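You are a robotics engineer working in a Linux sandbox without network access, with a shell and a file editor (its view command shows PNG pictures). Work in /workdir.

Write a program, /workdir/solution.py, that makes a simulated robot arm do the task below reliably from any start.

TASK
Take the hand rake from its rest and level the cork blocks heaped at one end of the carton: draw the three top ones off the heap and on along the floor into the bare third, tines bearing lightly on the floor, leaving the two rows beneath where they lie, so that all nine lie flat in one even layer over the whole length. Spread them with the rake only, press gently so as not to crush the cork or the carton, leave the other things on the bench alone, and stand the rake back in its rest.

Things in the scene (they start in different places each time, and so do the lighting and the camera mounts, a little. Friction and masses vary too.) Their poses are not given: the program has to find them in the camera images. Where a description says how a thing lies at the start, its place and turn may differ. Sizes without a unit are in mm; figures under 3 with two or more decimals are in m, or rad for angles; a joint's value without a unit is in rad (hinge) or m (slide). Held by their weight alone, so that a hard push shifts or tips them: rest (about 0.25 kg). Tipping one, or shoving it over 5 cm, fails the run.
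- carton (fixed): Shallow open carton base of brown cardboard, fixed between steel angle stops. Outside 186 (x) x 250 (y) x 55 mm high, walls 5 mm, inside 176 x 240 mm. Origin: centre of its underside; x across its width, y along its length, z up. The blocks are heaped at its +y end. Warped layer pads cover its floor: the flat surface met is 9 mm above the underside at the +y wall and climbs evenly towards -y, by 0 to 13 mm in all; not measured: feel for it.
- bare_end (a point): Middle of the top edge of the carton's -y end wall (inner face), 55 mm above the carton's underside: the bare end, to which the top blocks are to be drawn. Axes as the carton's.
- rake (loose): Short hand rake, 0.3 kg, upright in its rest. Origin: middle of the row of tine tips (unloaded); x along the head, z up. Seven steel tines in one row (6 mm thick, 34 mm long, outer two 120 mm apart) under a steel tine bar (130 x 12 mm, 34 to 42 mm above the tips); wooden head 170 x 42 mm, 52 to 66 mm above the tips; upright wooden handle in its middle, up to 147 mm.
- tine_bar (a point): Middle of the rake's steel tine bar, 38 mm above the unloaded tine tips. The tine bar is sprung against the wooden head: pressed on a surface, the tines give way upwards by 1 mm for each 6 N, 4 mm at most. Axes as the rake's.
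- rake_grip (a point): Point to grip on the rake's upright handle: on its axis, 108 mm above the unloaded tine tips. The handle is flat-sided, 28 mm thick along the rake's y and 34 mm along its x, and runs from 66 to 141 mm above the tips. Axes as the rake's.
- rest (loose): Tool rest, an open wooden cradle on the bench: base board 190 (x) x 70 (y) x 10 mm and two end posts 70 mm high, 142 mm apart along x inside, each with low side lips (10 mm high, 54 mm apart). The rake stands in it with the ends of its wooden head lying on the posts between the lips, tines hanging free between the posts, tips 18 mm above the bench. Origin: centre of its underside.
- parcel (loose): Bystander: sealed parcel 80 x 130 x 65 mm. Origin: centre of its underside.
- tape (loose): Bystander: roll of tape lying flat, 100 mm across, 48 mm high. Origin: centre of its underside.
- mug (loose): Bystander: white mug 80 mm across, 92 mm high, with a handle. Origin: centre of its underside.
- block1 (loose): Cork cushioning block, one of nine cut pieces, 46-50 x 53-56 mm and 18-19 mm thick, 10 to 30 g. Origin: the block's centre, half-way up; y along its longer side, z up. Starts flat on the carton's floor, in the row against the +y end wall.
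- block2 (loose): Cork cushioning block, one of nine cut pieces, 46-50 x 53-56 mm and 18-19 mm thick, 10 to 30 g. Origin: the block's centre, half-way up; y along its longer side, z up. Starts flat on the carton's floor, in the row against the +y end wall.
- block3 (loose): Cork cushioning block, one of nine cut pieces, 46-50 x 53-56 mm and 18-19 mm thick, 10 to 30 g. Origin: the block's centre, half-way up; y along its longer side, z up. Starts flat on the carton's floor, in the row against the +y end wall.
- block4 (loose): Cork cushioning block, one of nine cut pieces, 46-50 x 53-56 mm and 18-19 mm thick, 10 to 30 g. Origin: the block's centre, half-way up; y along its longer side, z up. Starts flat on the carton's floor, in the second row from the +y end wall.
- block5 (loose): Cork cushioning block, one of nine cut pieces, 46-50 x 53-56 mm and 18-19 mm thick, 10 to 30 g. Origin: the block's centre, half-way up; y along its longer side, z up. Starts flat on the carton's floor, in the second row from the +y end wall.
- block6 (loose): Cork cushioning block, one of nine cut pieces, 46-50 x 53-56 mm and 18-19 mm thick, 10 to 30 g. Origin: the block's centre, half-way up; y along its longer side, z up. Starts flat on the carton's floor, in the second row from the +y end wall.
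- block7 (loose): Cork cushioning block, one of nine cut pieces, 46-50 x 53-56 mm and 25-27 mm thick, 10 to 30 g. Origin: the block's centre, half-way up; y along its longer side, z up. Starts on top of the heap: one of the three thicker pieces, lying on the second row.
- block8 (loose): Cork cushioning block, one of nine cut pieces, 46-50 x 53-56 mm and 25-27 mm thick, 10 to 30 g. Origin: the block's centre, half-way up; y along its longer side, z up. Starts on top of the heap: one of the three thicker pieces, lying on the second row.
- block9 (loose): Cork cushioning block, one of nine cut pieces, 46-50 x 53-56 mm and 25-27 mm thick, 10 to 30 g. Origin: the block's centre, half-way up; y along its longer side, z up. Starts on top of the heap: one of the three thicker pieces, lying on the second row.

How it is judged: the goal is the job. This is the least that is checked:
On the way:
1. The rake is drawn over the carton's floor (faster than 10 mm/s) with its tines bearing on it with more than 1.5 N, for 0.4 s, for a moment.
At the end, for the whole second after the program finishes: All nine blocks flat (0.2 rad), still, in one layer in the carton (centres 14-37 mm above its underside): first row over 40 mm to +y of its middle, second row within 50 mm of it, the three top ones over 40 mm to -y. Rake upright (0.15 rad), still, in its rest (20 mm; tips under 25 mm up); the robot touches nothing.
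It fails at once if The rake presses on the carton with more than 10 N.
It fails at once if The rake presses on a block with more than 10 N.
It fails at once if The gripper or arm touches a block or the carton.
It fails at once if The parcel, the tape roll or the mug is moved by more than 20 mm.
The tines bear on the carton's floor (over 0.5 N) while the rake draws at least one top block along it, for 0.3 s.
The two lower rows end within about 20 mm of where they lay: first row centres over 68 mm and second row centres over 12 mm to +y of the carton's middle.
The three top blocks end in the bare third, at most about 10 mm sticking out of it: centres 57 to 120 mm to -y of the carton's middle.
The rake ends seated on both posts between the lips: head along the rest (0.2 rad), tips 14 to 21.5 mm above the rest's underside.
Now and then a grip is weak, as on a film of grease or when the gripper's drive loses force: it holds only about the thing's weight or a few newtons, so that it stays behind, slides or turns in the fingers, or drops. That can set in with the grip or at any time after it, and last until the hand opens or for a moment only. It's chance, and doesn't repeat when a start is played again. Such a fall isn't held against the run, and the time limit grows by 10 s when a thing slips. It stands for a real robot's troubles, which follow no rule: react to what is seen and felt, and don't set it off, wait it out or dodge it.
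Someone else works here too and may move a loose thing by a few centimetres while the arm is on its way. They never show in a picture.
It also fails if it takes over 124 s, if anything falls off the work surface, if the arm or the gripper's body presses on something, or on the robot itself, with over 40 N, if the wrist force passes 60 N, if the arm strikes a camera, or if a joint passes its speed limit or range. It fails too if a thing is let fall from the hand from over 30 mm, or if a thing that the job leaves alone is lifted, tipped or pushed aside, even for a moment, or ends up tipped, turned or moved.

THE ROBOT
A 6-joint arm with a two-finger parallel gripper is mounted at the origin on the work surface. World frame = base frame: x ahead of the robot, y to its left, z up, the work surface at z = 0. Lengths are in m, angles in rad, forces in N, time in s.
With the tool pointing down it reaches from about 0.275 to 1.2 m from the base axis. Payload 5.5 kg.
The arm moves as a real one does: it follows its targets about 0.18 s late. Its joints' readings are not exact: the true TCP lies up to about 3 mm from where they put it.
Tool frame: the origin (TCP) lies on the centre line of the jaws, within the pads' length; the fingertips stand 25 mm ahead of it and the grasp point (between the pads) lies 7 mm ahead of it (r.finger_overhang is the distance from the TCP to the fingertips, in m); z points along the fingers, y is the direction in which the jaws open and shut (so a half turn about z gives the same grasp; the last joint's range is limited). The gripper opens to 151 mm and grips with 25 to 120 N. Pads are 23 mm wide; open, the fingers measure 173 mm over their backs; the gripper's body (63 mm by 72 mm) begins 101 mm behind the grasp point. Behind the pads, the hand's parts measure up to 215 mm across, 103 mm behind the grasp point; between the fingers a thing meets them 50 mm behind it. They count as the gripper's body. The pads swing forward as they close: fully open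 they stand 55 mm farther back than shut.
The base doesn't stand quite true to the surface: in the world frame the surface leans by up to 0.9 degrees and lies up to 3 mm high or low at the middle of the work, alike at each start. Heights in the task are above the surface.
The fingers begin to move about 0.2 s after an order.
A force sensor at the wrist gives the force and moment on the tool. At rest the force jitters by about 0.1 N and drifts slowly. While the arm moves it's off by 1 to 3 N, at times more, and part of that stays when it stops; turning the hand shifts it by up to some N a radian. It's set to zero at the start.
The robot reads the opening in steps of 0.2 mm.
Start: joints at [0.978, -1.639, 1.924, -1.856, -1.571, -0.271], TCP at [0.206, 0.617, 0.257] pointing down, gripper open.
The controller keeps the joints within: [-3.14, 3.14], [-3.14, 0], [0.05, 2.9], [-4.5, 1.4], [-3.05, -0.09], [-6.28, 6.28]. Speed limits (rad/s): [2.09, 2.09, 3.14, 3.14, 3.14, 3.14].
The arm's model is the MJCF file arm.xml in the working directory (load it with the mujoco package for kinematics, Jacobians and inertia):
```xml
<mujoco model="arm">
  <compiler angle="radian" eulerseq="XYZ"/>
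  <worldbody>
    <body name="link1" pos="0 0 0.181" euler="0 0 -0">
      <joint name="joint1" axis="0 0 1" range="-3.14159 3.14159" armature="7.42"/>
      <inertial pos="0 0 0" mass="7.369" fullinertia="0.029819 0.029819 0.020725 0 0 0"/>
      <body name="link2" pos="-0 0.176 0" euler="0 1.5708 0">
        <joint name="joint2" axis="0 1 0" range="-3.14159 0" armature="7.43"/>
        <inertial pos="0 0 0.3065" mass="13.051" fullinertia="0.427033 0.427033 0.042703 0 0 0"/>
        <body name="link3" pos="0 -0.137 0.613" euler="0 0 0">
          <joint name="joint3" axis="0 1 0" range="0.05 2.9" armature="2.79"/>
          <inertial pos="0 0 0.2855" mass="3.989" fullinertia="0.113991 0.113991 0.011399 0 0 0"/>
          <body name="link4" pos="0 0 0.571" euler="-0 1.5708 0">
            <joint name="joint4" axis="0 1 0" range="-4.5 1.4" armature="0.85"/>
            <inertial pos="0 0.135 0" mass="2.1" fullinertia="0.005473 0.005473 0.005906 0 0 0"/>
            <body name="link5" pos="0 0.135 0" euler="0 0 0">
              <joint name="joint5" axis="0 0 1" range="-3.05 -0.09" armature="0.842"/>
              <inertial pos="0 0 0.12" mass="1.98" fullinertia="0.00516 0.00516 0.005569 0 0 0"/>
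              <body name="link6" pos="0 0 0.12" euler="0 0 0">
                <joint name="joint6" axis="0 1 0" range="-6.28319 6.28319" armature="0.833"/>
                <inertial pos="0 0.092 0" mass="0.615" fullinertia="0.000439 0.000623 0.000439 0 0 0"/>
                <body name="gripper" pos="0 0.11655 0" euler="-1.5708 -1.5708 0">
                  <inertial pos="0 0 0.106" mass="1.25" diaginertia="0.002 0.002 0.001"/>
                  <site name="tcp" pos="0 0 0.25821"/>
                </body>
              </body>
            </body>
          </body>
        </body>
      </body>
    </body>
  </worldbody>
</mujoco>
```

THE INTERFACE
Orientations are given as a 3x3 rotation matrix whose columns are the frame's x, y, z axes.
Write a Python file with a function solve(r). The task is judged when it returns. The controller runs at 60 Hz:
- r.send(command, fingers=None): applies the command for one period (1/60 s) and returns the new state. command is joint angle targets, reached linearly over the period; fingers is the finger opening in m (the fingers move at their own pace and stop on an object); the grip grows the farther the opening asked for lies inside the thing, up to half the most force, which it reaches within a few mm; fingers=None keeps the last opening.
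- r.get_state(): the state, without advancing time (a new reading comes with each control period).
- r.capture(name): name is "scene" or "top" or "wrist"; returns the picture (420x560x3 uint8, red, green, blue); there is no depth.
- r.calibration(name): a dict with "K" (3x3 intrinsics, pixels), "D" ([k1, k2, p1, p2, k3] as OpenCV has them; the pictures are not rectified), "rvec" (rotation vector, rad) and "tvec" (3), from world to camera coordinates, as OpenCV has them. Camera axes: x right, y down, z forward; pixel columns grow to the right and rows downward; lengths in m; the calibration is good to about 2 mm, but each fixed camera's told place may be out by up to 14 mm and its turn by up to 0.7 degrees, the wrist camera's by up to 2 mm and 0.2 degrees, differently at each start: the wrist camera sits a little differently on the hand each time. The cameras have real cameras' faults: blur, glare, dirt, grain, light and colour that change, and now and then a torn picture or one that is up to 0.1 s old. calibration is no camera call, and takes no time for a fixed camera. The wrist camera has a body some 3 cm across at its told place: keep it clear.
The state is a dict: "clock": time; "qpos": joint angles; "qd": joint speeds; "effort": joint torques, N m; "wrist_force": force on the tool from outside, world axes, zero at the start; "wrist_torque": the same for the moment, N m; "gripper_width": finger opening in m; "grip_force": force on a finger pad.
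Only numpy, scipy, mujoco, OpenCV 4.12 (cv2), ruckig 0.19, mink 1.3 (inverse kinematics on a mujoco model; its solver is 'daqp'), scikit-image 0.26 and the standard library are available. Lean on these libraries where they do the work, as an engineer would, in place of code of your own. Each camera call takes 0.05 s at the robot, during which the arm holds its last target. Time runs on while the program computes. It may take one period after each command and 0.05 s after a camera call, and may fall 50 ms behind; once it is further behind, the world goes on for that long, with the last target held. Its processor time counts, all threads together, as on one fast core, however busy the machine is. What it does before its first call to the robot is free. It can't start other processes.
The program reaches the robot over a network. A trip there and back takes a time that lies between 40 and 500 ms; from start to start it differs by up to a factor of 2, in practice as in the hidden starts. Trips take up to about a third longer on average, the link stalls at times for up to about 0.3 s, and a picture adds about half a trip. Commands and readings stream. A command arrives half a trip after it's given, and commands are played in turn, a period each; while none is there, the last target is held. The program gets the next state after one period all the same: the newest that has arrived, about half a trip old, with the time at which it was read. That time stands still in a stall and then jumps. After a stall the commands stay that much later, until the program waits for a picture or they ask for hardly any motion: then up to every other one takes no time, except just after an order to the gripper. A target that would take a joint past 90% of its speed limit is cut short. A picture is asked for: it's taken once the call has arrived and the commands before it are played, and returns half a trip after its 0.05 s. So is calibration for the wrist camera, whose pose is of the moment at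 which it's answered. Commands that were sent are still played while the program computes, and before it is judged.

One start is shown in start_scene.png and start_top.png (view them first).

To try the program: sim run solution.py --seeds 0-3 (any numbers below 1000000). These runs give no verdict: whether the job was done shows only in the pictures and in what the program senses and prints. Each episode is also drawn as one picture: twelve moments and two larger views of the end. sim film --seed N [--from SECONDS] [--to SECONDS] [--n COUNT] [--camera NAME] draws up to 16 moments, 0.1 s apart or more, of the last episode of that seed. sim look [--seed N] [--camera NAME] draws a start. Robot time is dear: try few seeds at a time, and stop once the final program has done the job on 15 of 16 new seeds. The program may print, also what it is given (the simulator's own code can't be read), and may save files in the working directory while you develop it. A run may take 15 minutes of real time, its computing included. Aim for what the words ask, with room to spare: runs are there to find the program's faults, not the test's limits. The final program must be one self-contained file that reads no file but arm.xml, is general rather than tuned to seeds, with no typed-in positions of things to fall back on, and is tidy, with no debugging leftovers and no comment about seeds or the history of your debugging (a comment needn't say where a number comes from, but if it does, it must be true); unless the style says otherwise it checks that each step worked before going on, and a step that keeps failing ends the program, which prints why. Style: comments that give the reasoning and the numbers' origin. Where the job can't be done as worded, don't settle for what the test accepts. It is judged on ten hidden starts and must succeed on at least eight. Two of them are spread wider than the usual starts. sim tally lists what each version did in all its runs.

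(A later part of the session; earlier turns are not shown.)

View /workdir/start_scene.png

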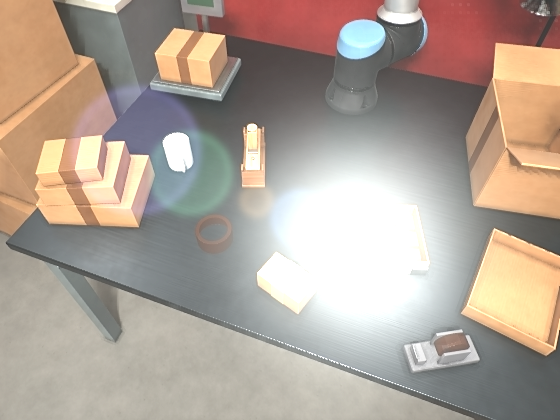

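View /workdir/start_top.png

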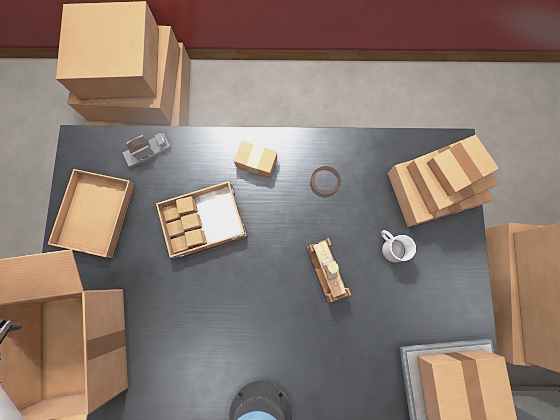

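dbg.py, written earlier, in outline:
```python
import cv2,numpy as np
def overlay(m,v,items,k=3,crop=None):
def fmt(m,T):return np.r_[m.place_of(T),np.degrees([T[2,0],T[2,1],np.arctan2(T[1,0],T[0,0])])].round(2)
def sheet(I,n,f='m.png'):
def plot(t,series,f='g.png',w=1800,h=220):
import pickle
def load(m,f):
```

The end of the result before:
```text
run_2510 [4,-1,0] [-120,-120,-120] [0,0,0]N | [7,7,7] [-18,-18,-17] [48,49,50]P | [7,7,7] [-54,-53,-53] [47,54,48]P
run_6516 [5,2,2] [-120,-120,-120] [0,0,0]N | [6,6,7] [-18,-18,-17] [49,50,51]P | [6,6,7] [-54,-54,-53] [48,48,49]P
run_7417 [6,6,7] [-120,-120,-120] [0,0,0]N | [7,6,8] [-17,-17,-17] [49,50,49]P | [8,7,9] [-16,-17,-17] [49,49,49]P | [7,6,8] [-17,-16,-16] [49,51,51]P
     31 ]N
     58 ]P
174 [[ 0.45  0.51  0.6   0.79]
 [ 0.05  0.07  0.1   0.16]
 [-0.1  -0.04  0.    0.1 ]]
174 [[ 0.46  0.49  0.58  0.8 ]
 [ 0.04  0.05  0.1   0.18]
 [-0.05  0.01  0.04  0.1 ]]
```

```bash
cd /workdir; awk 'length>120' solution.py; md5sum solution.py; sim run solution.py --seeds 4000-4015 > final.txt; grep -vE 'drawn,|printed:|rake taken' final.txt | sed 's/(forces smoothed.*limit)//'; grep drawn, final.txt | head -2
```

```text
5f054e18ce7cc5bee76dfa5b5046b41c  solution.py
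seed 4000: ran (69.8 s, 2.91 s of it while the program computed)
  peaks : {'wrist_N': 9.94, 'joint_speed': 0.6}
      7.5 s  carton at [481.  153.    4.6] mm (fit 0.90)
     11.5 s  rest with the rake at [ 473.2 -223.2    2. ] mm (fit 0.97)
     36.6 s  floor 9.2 mm high at the heap's wall, climbing 2.2 mm
     44.8 s  second row ends at y = [7. 6. 6.], top blocks begin at [-18. -18. -18.] and are [50. 50. 50.] mm long
     53.7 s  drawn to y = -50 mm, bearing for 1.7 s with up to 4.3 N
     56.0 s  second row ends at y = [7. 6. 6.], top blocks begin at [-54. -53. -53.] and are [53. 54. 54.] mm long
     67.8 s  rest with the rake at [ 473.5 -223.4    3.1] mm (fit 0.91)
     67.8 s  rake lies [-0.4  0.3] mm from the middle of its seat
     67.8 s  done: the blocks lie in one layer and the rake is in its rest
seed 4001: ran (71.32 s, 2.67 s of it while the program computed)
  peaks : {'wrist_N': 8.39, 'joint_speed': 0.5}
      7.0 s  carton at [471.3  66.8   4.2] mm (fit 0.97)
      9.9 s  rest with the rake at [ 535.6 -332.     1. ] mm (fit 0.87)
     36.6 s  floor 8.9 mm high at the heap's wall, climbing 0.2 mm
     45.2 s  second row ends at y = [6. 4. 6.], top blocks begin at [-18. -18. -18.] and are [50. 51. 51.] mm long
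     54.2 s  drawn to y = -50 mm, bearing for 1.6 s with up to 4.1 N
     56.6 s  second row ends at y = [6. 4. 6.], top blocks begin at [-54. -53. -54.] and are [49. 54. 48.] mm long
     69.2 s  rest with the rake at [ 535.7 -332.2    2.2] mm (fit 0.90)
     69.2 s  rake lies [0.1 0.3] mm from the middle of its seat
     69.2 s  done: the blocks lie in one layer and the rake is in its rest
seed 4002: ran (79.64 s, 3.0 s of it while the program computed)
  peaks : {'wrist_N': 10.84, 'joint_speed': 0.66}
      8.9 s  carton at [457.3 165.3   5.7] mm (fit 0.99)
     13.6 s  rest with the rake at [ 475.1 -108.6    4.6] mm (fit 0.86)
     43.0 s  floor 9.8 mm high at the heap's wall, climbing 0.8 mm
     52.0 s  second row ends at y = [6. 6. 7.], top blocks begin at [-17. -17. -17.] and are [49. 50. 50.] mm long
     61.6 s  drawn to y = -50 mm, bearing for 1.6 s with up to 3.8 N
     64.1 s  second row ends at y = [6. 6. 7.], top blocks begin at [-52. -52. -53.] and are [50. 49. 48.] mm long
     77.3 s  rest with the rake at [ 475.3 -108.6    4.7] mm (fit 0.90)
     77.3 s  rake lies [-0.5 -0.3] mm from the middle of its seat
     77.3 s  done: the blocks lie in one layer and the rake is in its rest
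seed 4003: ran (66.77 s, 3.09 s of it while the program computed)
  peaks : {'wrist_N': 8.92, 'joint_speed': 0.6}
      8.1 s  carton at [590.2  61.2   3.4] mm (fit 0.99)
     12.1 s  rest with the rake at [ 605.2 -197.3    1.4] mm (fit 0.93)
     34.4 s  floor 8.3 mm high at the heap's wall, climbing 8.4 mm
     42.5 s  second row ends at y = [4. 4. 5.], top blocks begin at [-18. -18. -18.] and are [49. 50. 51.] mm long
     51.0 s  drawn to y = -50 mm, bearing for 1.7 s with up to 4.1 N
     53.3 s  second row ends at y = [6. 5. 6.], top blocks begin at [-54. -54. -54.] and are [48. 49. 48.] mm long
     64.7 s  rest with the rake at [ 605.1 -197.5    3.1] mm (fit 0.95)
     64.7 s  rake lies [ 0.4 -0.8] mm from the middle of its seat
     64.7 s  done: the blocks lie in one layer and the rake is in its rest
seed 4004: ran (91.42 s, 2.95 s of it while the program computed)
  peaks : {'wrist_N': 12.28, 'joint_speed': 0.55}
      7.2 s  carton at [465.3  87.9   4.2] mm (fit 1.00)
     10.1 s  rest with the rake at [ 432.  -268.4    2.9] mm (fit 0.75)
     17.7 s  the grip has lost force
     18.0 s  the rake has slid -5.5 mm and turned 0.000 rad
     24.4 s  rest with the rake at [ 432.  -268.5    2.8] mm (fit 0.73)
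     24.4 s  rake lies [ 3.9 -1.5] mm from the middle of its seat
     54.1 s  floor 10.0 mm high at the heap's wall, climbing 1.6 mm
     63.1 s  second row ends at y = [6. 7. 6.], top blocks begin at [-18. -18. -17.] and are [50. 50. 51.] mm long
     73.1 s  drawn to y = -50 mm, bearing for 1.6 s with up to 4.2 N
     75.6 s  second row ends at y = [6. 7. 6.], top blocks begin at [-53. -53. -53.] and are [50. 54. 54.] mm long
     89.1 s  rest with the rake at [ 432.1 -268.5    2.4] mm (fit 0.76)
     89.1 s  rake lies [-0.3 -0.8] mm from the middle of its seat
     89.1 s  done: the blocks lie in one layer and the rake is in its rest
seed 4005: ran (72.45 s, 3.23 s of it while the program computed)
  peaks : {'wrist_N': 11.43, 'joint_speed': 0.61}
      8.2 s  carton at [519.3 108.6   4.2] mm (fit 0.96)
     12.9 s  rest with the rake at [ 407.9 -317.3    2.8] mm (fit 0.94)
     37.2 s  floor 9.3 mm high at the heap's wall, climbing 11.3 mm
     45.8 s  second row ends at y = [6. 6. 6.], top blocks begin at [-18. -18. -18.] and are [48. 50. 50.] mm long
     55.0 s  drawn to y = -50 mm, bearing for 1.6 s with up to 4.3 N
     57.4 s  second row ends at y = [6. 6. 6.], top blocks begin at [-54. -54. -53.] and are [11. 52. 53.] mm long
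     70.3 s  rest with the rake at [ 407.9 -317.5    2.1] mm (fit 0.91)
     70.3 s  rake lies [ 0.3 -0.4] mm from the middle of its seat
     70.3 s  done: the blocks lie in one layer and the rake is in its rest
seed 4006: ran (22.9 s, 2.52 s of it while the program computed)
  peaks : {'wrist_N': 1.32, 'joint_speed': 0.55}
      7.9 s  carton at [484.2  91.9   3.5] mm (fit 0.91)
     20.9 s  stopped: the rest with the rake was not found
seed 4007: ran (75.85 s, 2.86 s of it while the program computed)
  peaks : {'wrist_N': 11.77, 'joint_speed': 0.51}
      8.6 s  carton at [516.8 104.2   3.3] mm (fit 1.00)
     13.3 s  rest with the rake at [ 460.9 -297.3    2.4] mm (fit 0.96)
     40.4 s  floor 10.4 mm high at the heap's wall, climbing 2.5 mm
     48.9 s  second row ends at y = [5. 6. 4.], top blocks begin at [-17. -17. -17.] and are [50. 51. 51.] mm long
     58.1 s  drawn to y = -50 mm, bearing for 1.6 s with up to 3.8 N
     60.6 s  second row ends at y = [6. 6. 6.], top blocks begin at [-53. -53. -53.] and are [50. 50. 50.] mm long
     73.7 s  rest with the rake at [ 460.8 -297.4    2.6] mm (fit 0.92)
     73.7 s  rake lies [-0.1 -0.2] mm from the middle of its seat
     73.7 s  done: the blocks lie in one layer and the rake is in its rest
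seed 4008: ran (69.51 s, 2.65 s of it while the program computed)
  peaks : {'wrist_N': 10.48, 'joint_speed': 0.6}
      6.8 s  carton at [482.7 138.    3.2] mm (fit 1.00)
      9.4 s  rest with the rake at [ 541.4 -111.9    2.3] mm (fit 0.88)
     34.0 s  floor 10.3 mm high at the heap's wall, climbing 9.6 mm
     42.7 s  second row ends at y = [6. 5. 6.], top blocks begin at [-18. -19. -19.] and are [50. 50. 50.] mm long
     52.1 s  drawn to y = -50 mm, bearing for 1.6 s with up to 4.1 N
     54.5 s  second row ends at y = [6. 5. 6.], top blocks begin at [-54. -54. -54.] and are [46. 53. 53.] mm long
     67.2 s  rest with the rake at [ 541.4 -111.9    2.1] mm (fit 0.84)
     67.2 s  rake lies [ 0.2 -0. ] mm from the middle of its seat
     67.2 s  done: the blocks lie in one layer and the rake is in its rest
seed 4009: ran (63.99 s, 2.95 s of it while the program computed)
  peaks : {'wrist_N': 9.49, 'joint_speed': 0.56}
      7.6 s  carton at [602.   95.4   3.2] mm (fit 0.96)
     10.2 s  rest with the rake at [ 594.3 -305.5    1. ] mm (fit 0.94)
     31.7 s  floor 9.2 mm high at the heap's wall, climbing 9.7 mm
     39.7 s  second row ends at y = [6. 7. 7.], top blocks begin at [-17. -17. -18.] and are [49. 50. 49.] mm long
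     48.1 s  drawn to y = -50 mm, bearing for 1.8 s with up to 4.0 N
     50.3 s  second row ends at y = [6. 7. 7.], top blocks begin at [-53. -53. -53.] and are [54. 54. 49.] mm long
     62.0 s  rest with the rake at [ 594.2 -305.5    2.4] mm (fit 0.90)
     62.0 s  rake lies [ 0.3 -0.3] mm from the middle of its seat
     62.0 s  done: the blocks lie in one layer and the rake is in its rest
seed 4010: ran (79.62 s, 3.12 s of it while the program computed)
  peaks : {'wrist_N': 10.91, 'joint_speed': 0.65}
      8.7 s  carton at [521.6  59.1   5. ] mm (fit 1.00)
     13.3 s  rest with the rake at [ 482.1 -311.9    5.3] mm (fit 0.91)
     42.6 s  floor 11.3 mm high at the heap's wall, climbing 1.4 mm
     51.7 s  second row ends at y = [6. 6. 6.], top blocks begin at [-18. -18. -18.] and are [49. 50. 50.] mm long
     61.5 s  drawn to y = -50 mm, bearing for 1.6 s with up to 4.1 N
     63.9 s  second row ends at y = [6. 6. 6.], top blocks begin at [-53. -53. -53.] and are [49. 54. 54.] mm long
     77.3 s  rest with the rake at [ 481.9 -312.     4.6] mm (fit 0.91)
     77.3 s  rake lies [0.2 0.1] mm from the middle of its seat
     77.3 s  done: the blocks lie in one layer and the rake is in its rest
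seed 4011: ran (70.01 s, 2.95 s of it while the program computed)
  peaks : {'wrist_N': 9.05, 'joint_speed': 0.49}
      6.4 s  carton at [593.7 215.    4.1] mm (fit 0.93)
     11.3 s  rest with the rake at [ 588.3 -333.4    1.7] mm (fit 0.84)
     35.1 s  floor 10.1 mm high at the heap's wall, climbing 9.5 mm
     43.5 s  second row ends at y = [4. 5. 5.], top blocks begin at [-18. -18. -17.] and are [49. 50. 51.] mm long
     52.4 s  drawn to y = -50 mm, bearing for 1.5 s with up to 3.9 N
     54.7 s  second row ends at y = [6. 6. 7.], top blocks begin at [-54. -53. -53.] and are [47. 49. 49.] mm long
     67.9 s  rest with the rake at [ 588.3 -333.5    2.7] mm (fit 0.90)
     67.9 s  rake lies [-0.  -0.6] mm from the middle of its seat
     67.9 s  done: the blocks lie in one layer and the rake is in its rest
seed 4012: ran (73.48 s, 3.09 s of it while the program computed)
  peaks : {'wrist_N': 6.77, 'joint_speed': 0.47}
      8.5 s  carton at [543.5  93.1   3.2] mm (fit 0.81)
     12.8 s  rest with the rake at [ 617.9 -267.5   -0.2] mm (fit 0.76)
     36.7 s  floor 8.6 mm high at the heap's wall, climbing 9.6 mm
     45.3 s  second row ends at y = [6. 5. 6.], top blocks begin at [-18. -18. -18.] and are [49. 50. 50.] mm long
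     54.3 s  drawn to y = -50 mm, bearing for 1.6 s with up to 3.8 N
     56.6 s  second row ends at y = [6. 6. 6.], top blocks begin at [-54. -54. -54.] and are [47. 49. 49.] mm long
     71.3 s  rest with the rake at [ 618.  -267.6    1.2] mm (fit 0.54)
     71.3 s  rake lies [-0.9  0.5] mm from the middle of its seat
     71.3 s  done: the blocks lie in one layer and the rake is in its rest
seed 4013: ran (68.09 s, 2.94 s of it while the program computed)
  peaks : {'wrist_N': 9.68, 'joint_speed': 0.63}
      7.9 s  carton at [473.  131.8   5.3] mm (fit 0.87)
     10.7 s  rest with the rake at [ 465.2 -260.4    4.6] mm (fit 0.89)
     33.3 s  floor 11.3 mm high at the heap's wall, climbing 12.1 mm
     41.8 s  second row ends at y = [7. 7. 6.], top blocks begin at [-18. -19. -18.] and are [48. 48. 50.] mm long
     50.8 s  drawn to y = -50 mm, bearing for 1.6 s with up to 4.1 N
     53.3 s  second row ends at y = [7. 7. 6.], top blocks begin at [-59. -54. -53.] and are [43. 52. 53.] mm long
     66.0 s  rest with the rake at [ 465.2 -260.4    3.6] mm (fit 0.89)
     66.0 s  rake lies [0.1 0.4] mm from the middle of its seat
     66.0 s  done: the blocks lie in one layer and the rake is in its rest
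seed 4014: ran (67.93 s, 3.06 s of it while the program computed)
  peaks : {'wrist_N': 9.81, 'joint_speed': 0.6}
      7.9 s  carton at [554.   61.4   3.9] mm (fit 0.87)
     12.1 s  rest with the rake at [ 445.9 -345.     4.7] mm (fit 0.95)
     34.7 s  floor 11.7 mm high at the heap's wall, climbing 8.0 mm
     42.8 s  second row ends at y = [7. 6. 7.], top blocks begin at [-17. -16. -18.] and are [48. 51. 50.] mm long
     51.6 s  drawn to y = -50 mm, bearing for 1.8 s with up to 4.0 N
     53.8 s  second row ends at y = [7. 6. 7.], top blocks begin at [-53. -53. -53.] and are [46. 53. 53.] mm long
     65.9 s  rest with the rake at [ 446.1 -345.     3.4] mm (fit 0.94)
     65.9 s  rake lies [ 0.  -0.7] mm from the middle of its seat
     65.9 s  done: the blocks lie in one layer and the rake is in its rest
seed 4015: ran (72.43 s, 2.99 s of it while the program computed)
  peaks : {'wrist_N': 9.12, 'joint_speed': 0.56}
      8.1 s  carton at [595.8 117.3   3.9] mm (fit 1.00)
     12.3 s  rest with the rake at [ 516.8 -205.     3.4] mm (fit 0.84)
     38.1 s  floor 9.9 mm high at the heap's wall, climbing 1.8 mm
     46.6 s  second row ends at y = [5. 5. 5.], top blocks begin at [-18. -18. -19.] and are [50. 52. 51.] mm long
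     55.6 s  drawn to y = -50 mm, bearing for 1.6 s with up to 4.2 N
     58.1 s  second row ends at y = [5. 5. 5.], top blocks begin at [-54. -54. -54.] and are [53. 53. 53.] mm long
     70.2 s  rest with the rake at [ 516.9 -205.1    2.6] mm (fit 0.89)
     70.2 s  rake lies [-0.2  0. ] mm from the middle of its seat
     70.2 s  done: the blocks lie in one layer and the rake is in its rest
16 run
seed 4000 drawn, picture: /workdir/pics/film_117_4000.png
seed 4001 drawn, picture: /workdir/pics/film_117_4001.png
```

```bash
cd /workdir; python - <<'E'
from dbg import *
I=[]
for s in range(4000,4016):
    f=cv2.imread(f'pics/film_117_{s}.png');a=f[675:935,220:380];b=cv2.resize(f[815:1000,740:1060],(450,260),interpolation=cv2.INTER_CUBIC)
    im=np.hstack([a,b]);cv2.putText(im,str(s),(3,255),0,.6,(0,255,255),2);I.append(im)
sheet(I,3)
E
sim tally | tail -25
```

View /workdir/m.png

View /workdir/pics/film_117_4006.png

```text
versions 1-11: 58 runs
version 12, i1.py: 1 runs, on seeds 20; peak wrist force 8 N, highest fall 3 mm, largest shift of a thing to be left alone 0 mm
version 13, i2.py: 1 runs, on seeds 21; peak wrist force 8 N, highest fall 3 mm, largest shift of a thing to be left alone 0 mm
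version 14, solution.py: 8 runs, on seeds 1000-1007; peak wrist force 13 N, highest fall 3 mm, largest shift of a thing to be left alone 0 mm
version 15, i1.py: 1 runs, on seeds 1005; peak wrist force 2 N, highest fall 0 mm, largest shift of a thing to be left alone 0 mm
version 16, i2.py: 1 runs, on seeds 1004; peak wrist force 6 N, highest fall 2 mm, largest shift of a thing to be left alone 0 mm
version 17, solution.py: 8 runs, on seeds 2000-2007; peak wrist force 10 N, highest fall 3 mm, largest shift of a thing to be left alone 0 mm
version 18, j1.py: 1 runs, on seeds 2006; peak wrist force 4 N, highest fall 0 mm, largest shift of a thing to be left alone 0 mm
version 19, j2.py: 1 runs, on seeds 2004; peak wrist force 8 N, highest fall 2 mm, largest shift of a thing to be left alone 0 mm
version 20, solution.py: 16 runs, on seeds 3000-3015; peak wrist force 10 N, highest fall 3 mm, largest shift of a thing to be left alone 0 mm
version 21, j1.py: 2 runs, on seeds 3004-3005; peak wrist force 2 N, highest fall 0 mm, largest shift of a thing to be left alone 0 mm
version 22, j2.py: 3 runs, on seeds 3007,3009,3012; peak wrist force 8 N, highest fall 2 mm, largest shift of a thing to be left alone 0 mm
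version 23, solution.py as it stands: 16 runs, on seeds 4000-4015; peak wrist force 12 N, highest fall 3 mm, largest shift of a thing to be left alone 0 mm
```

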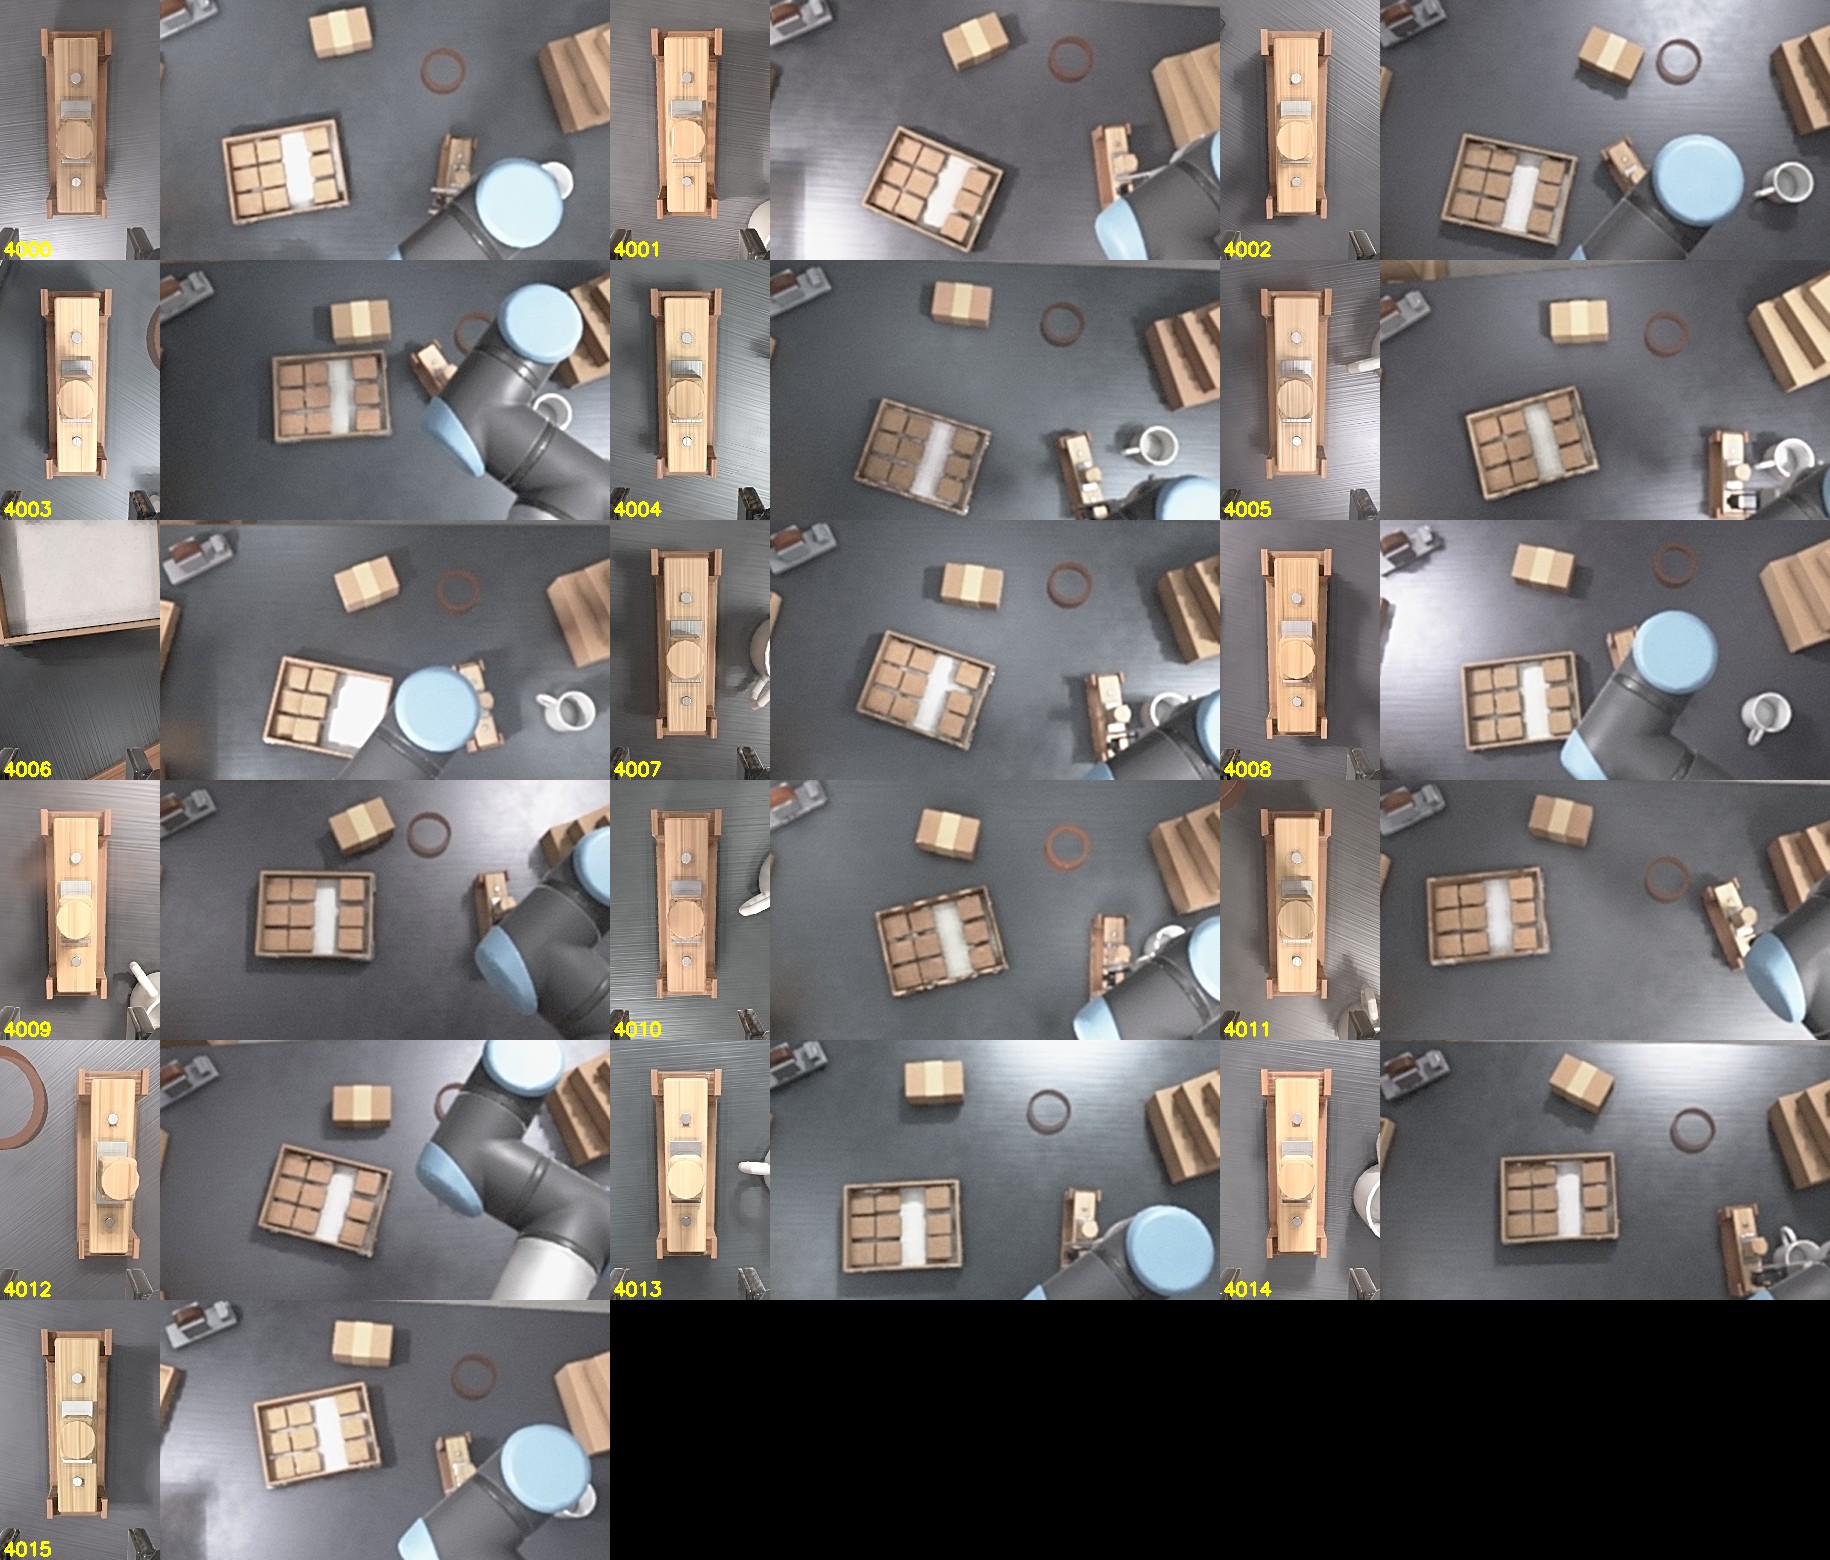

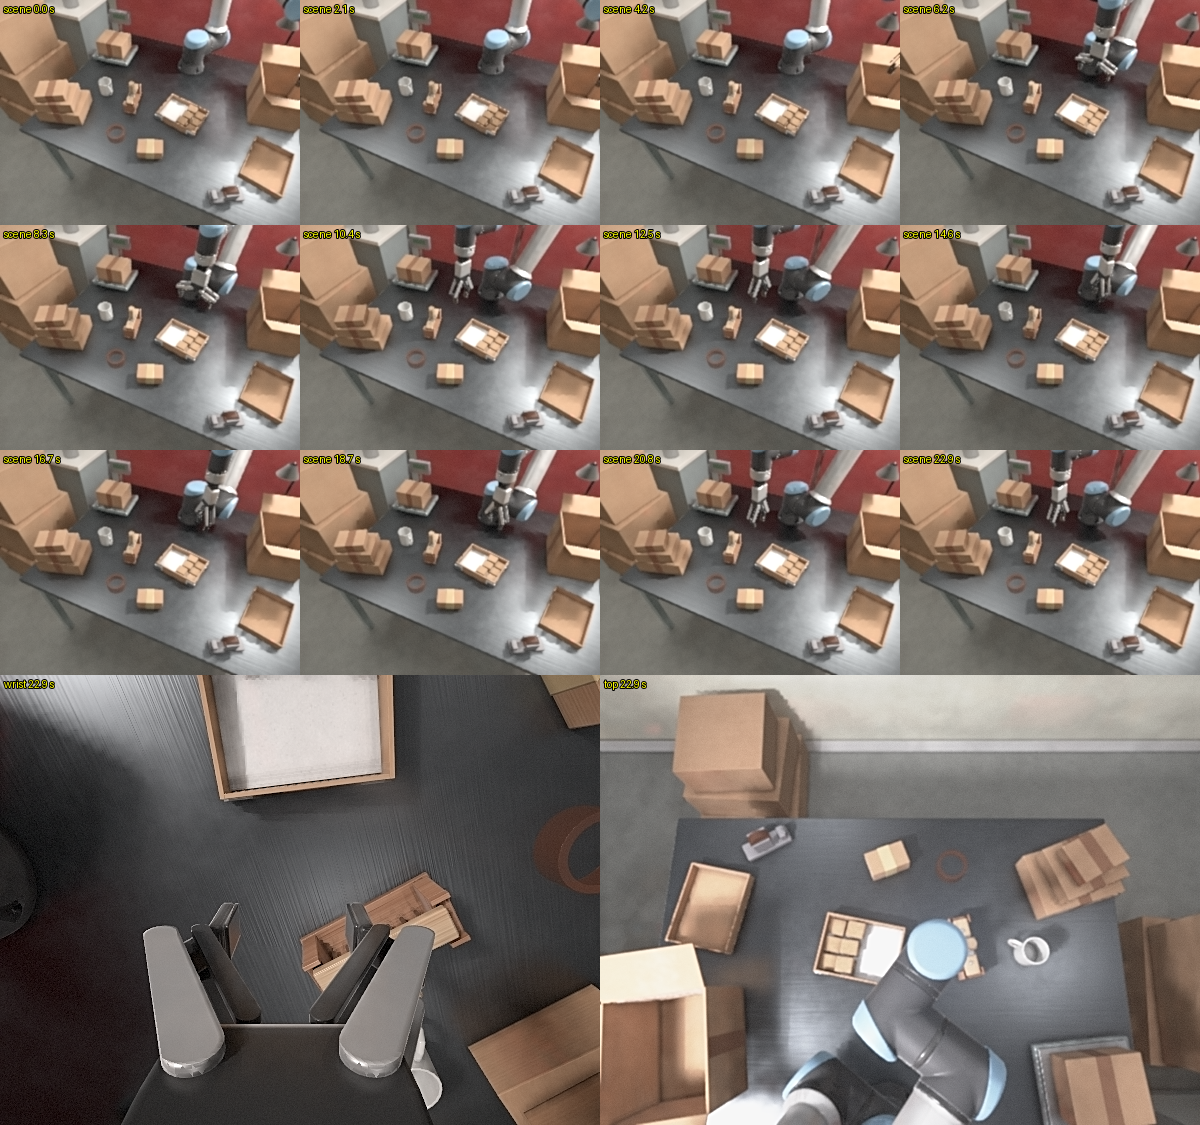

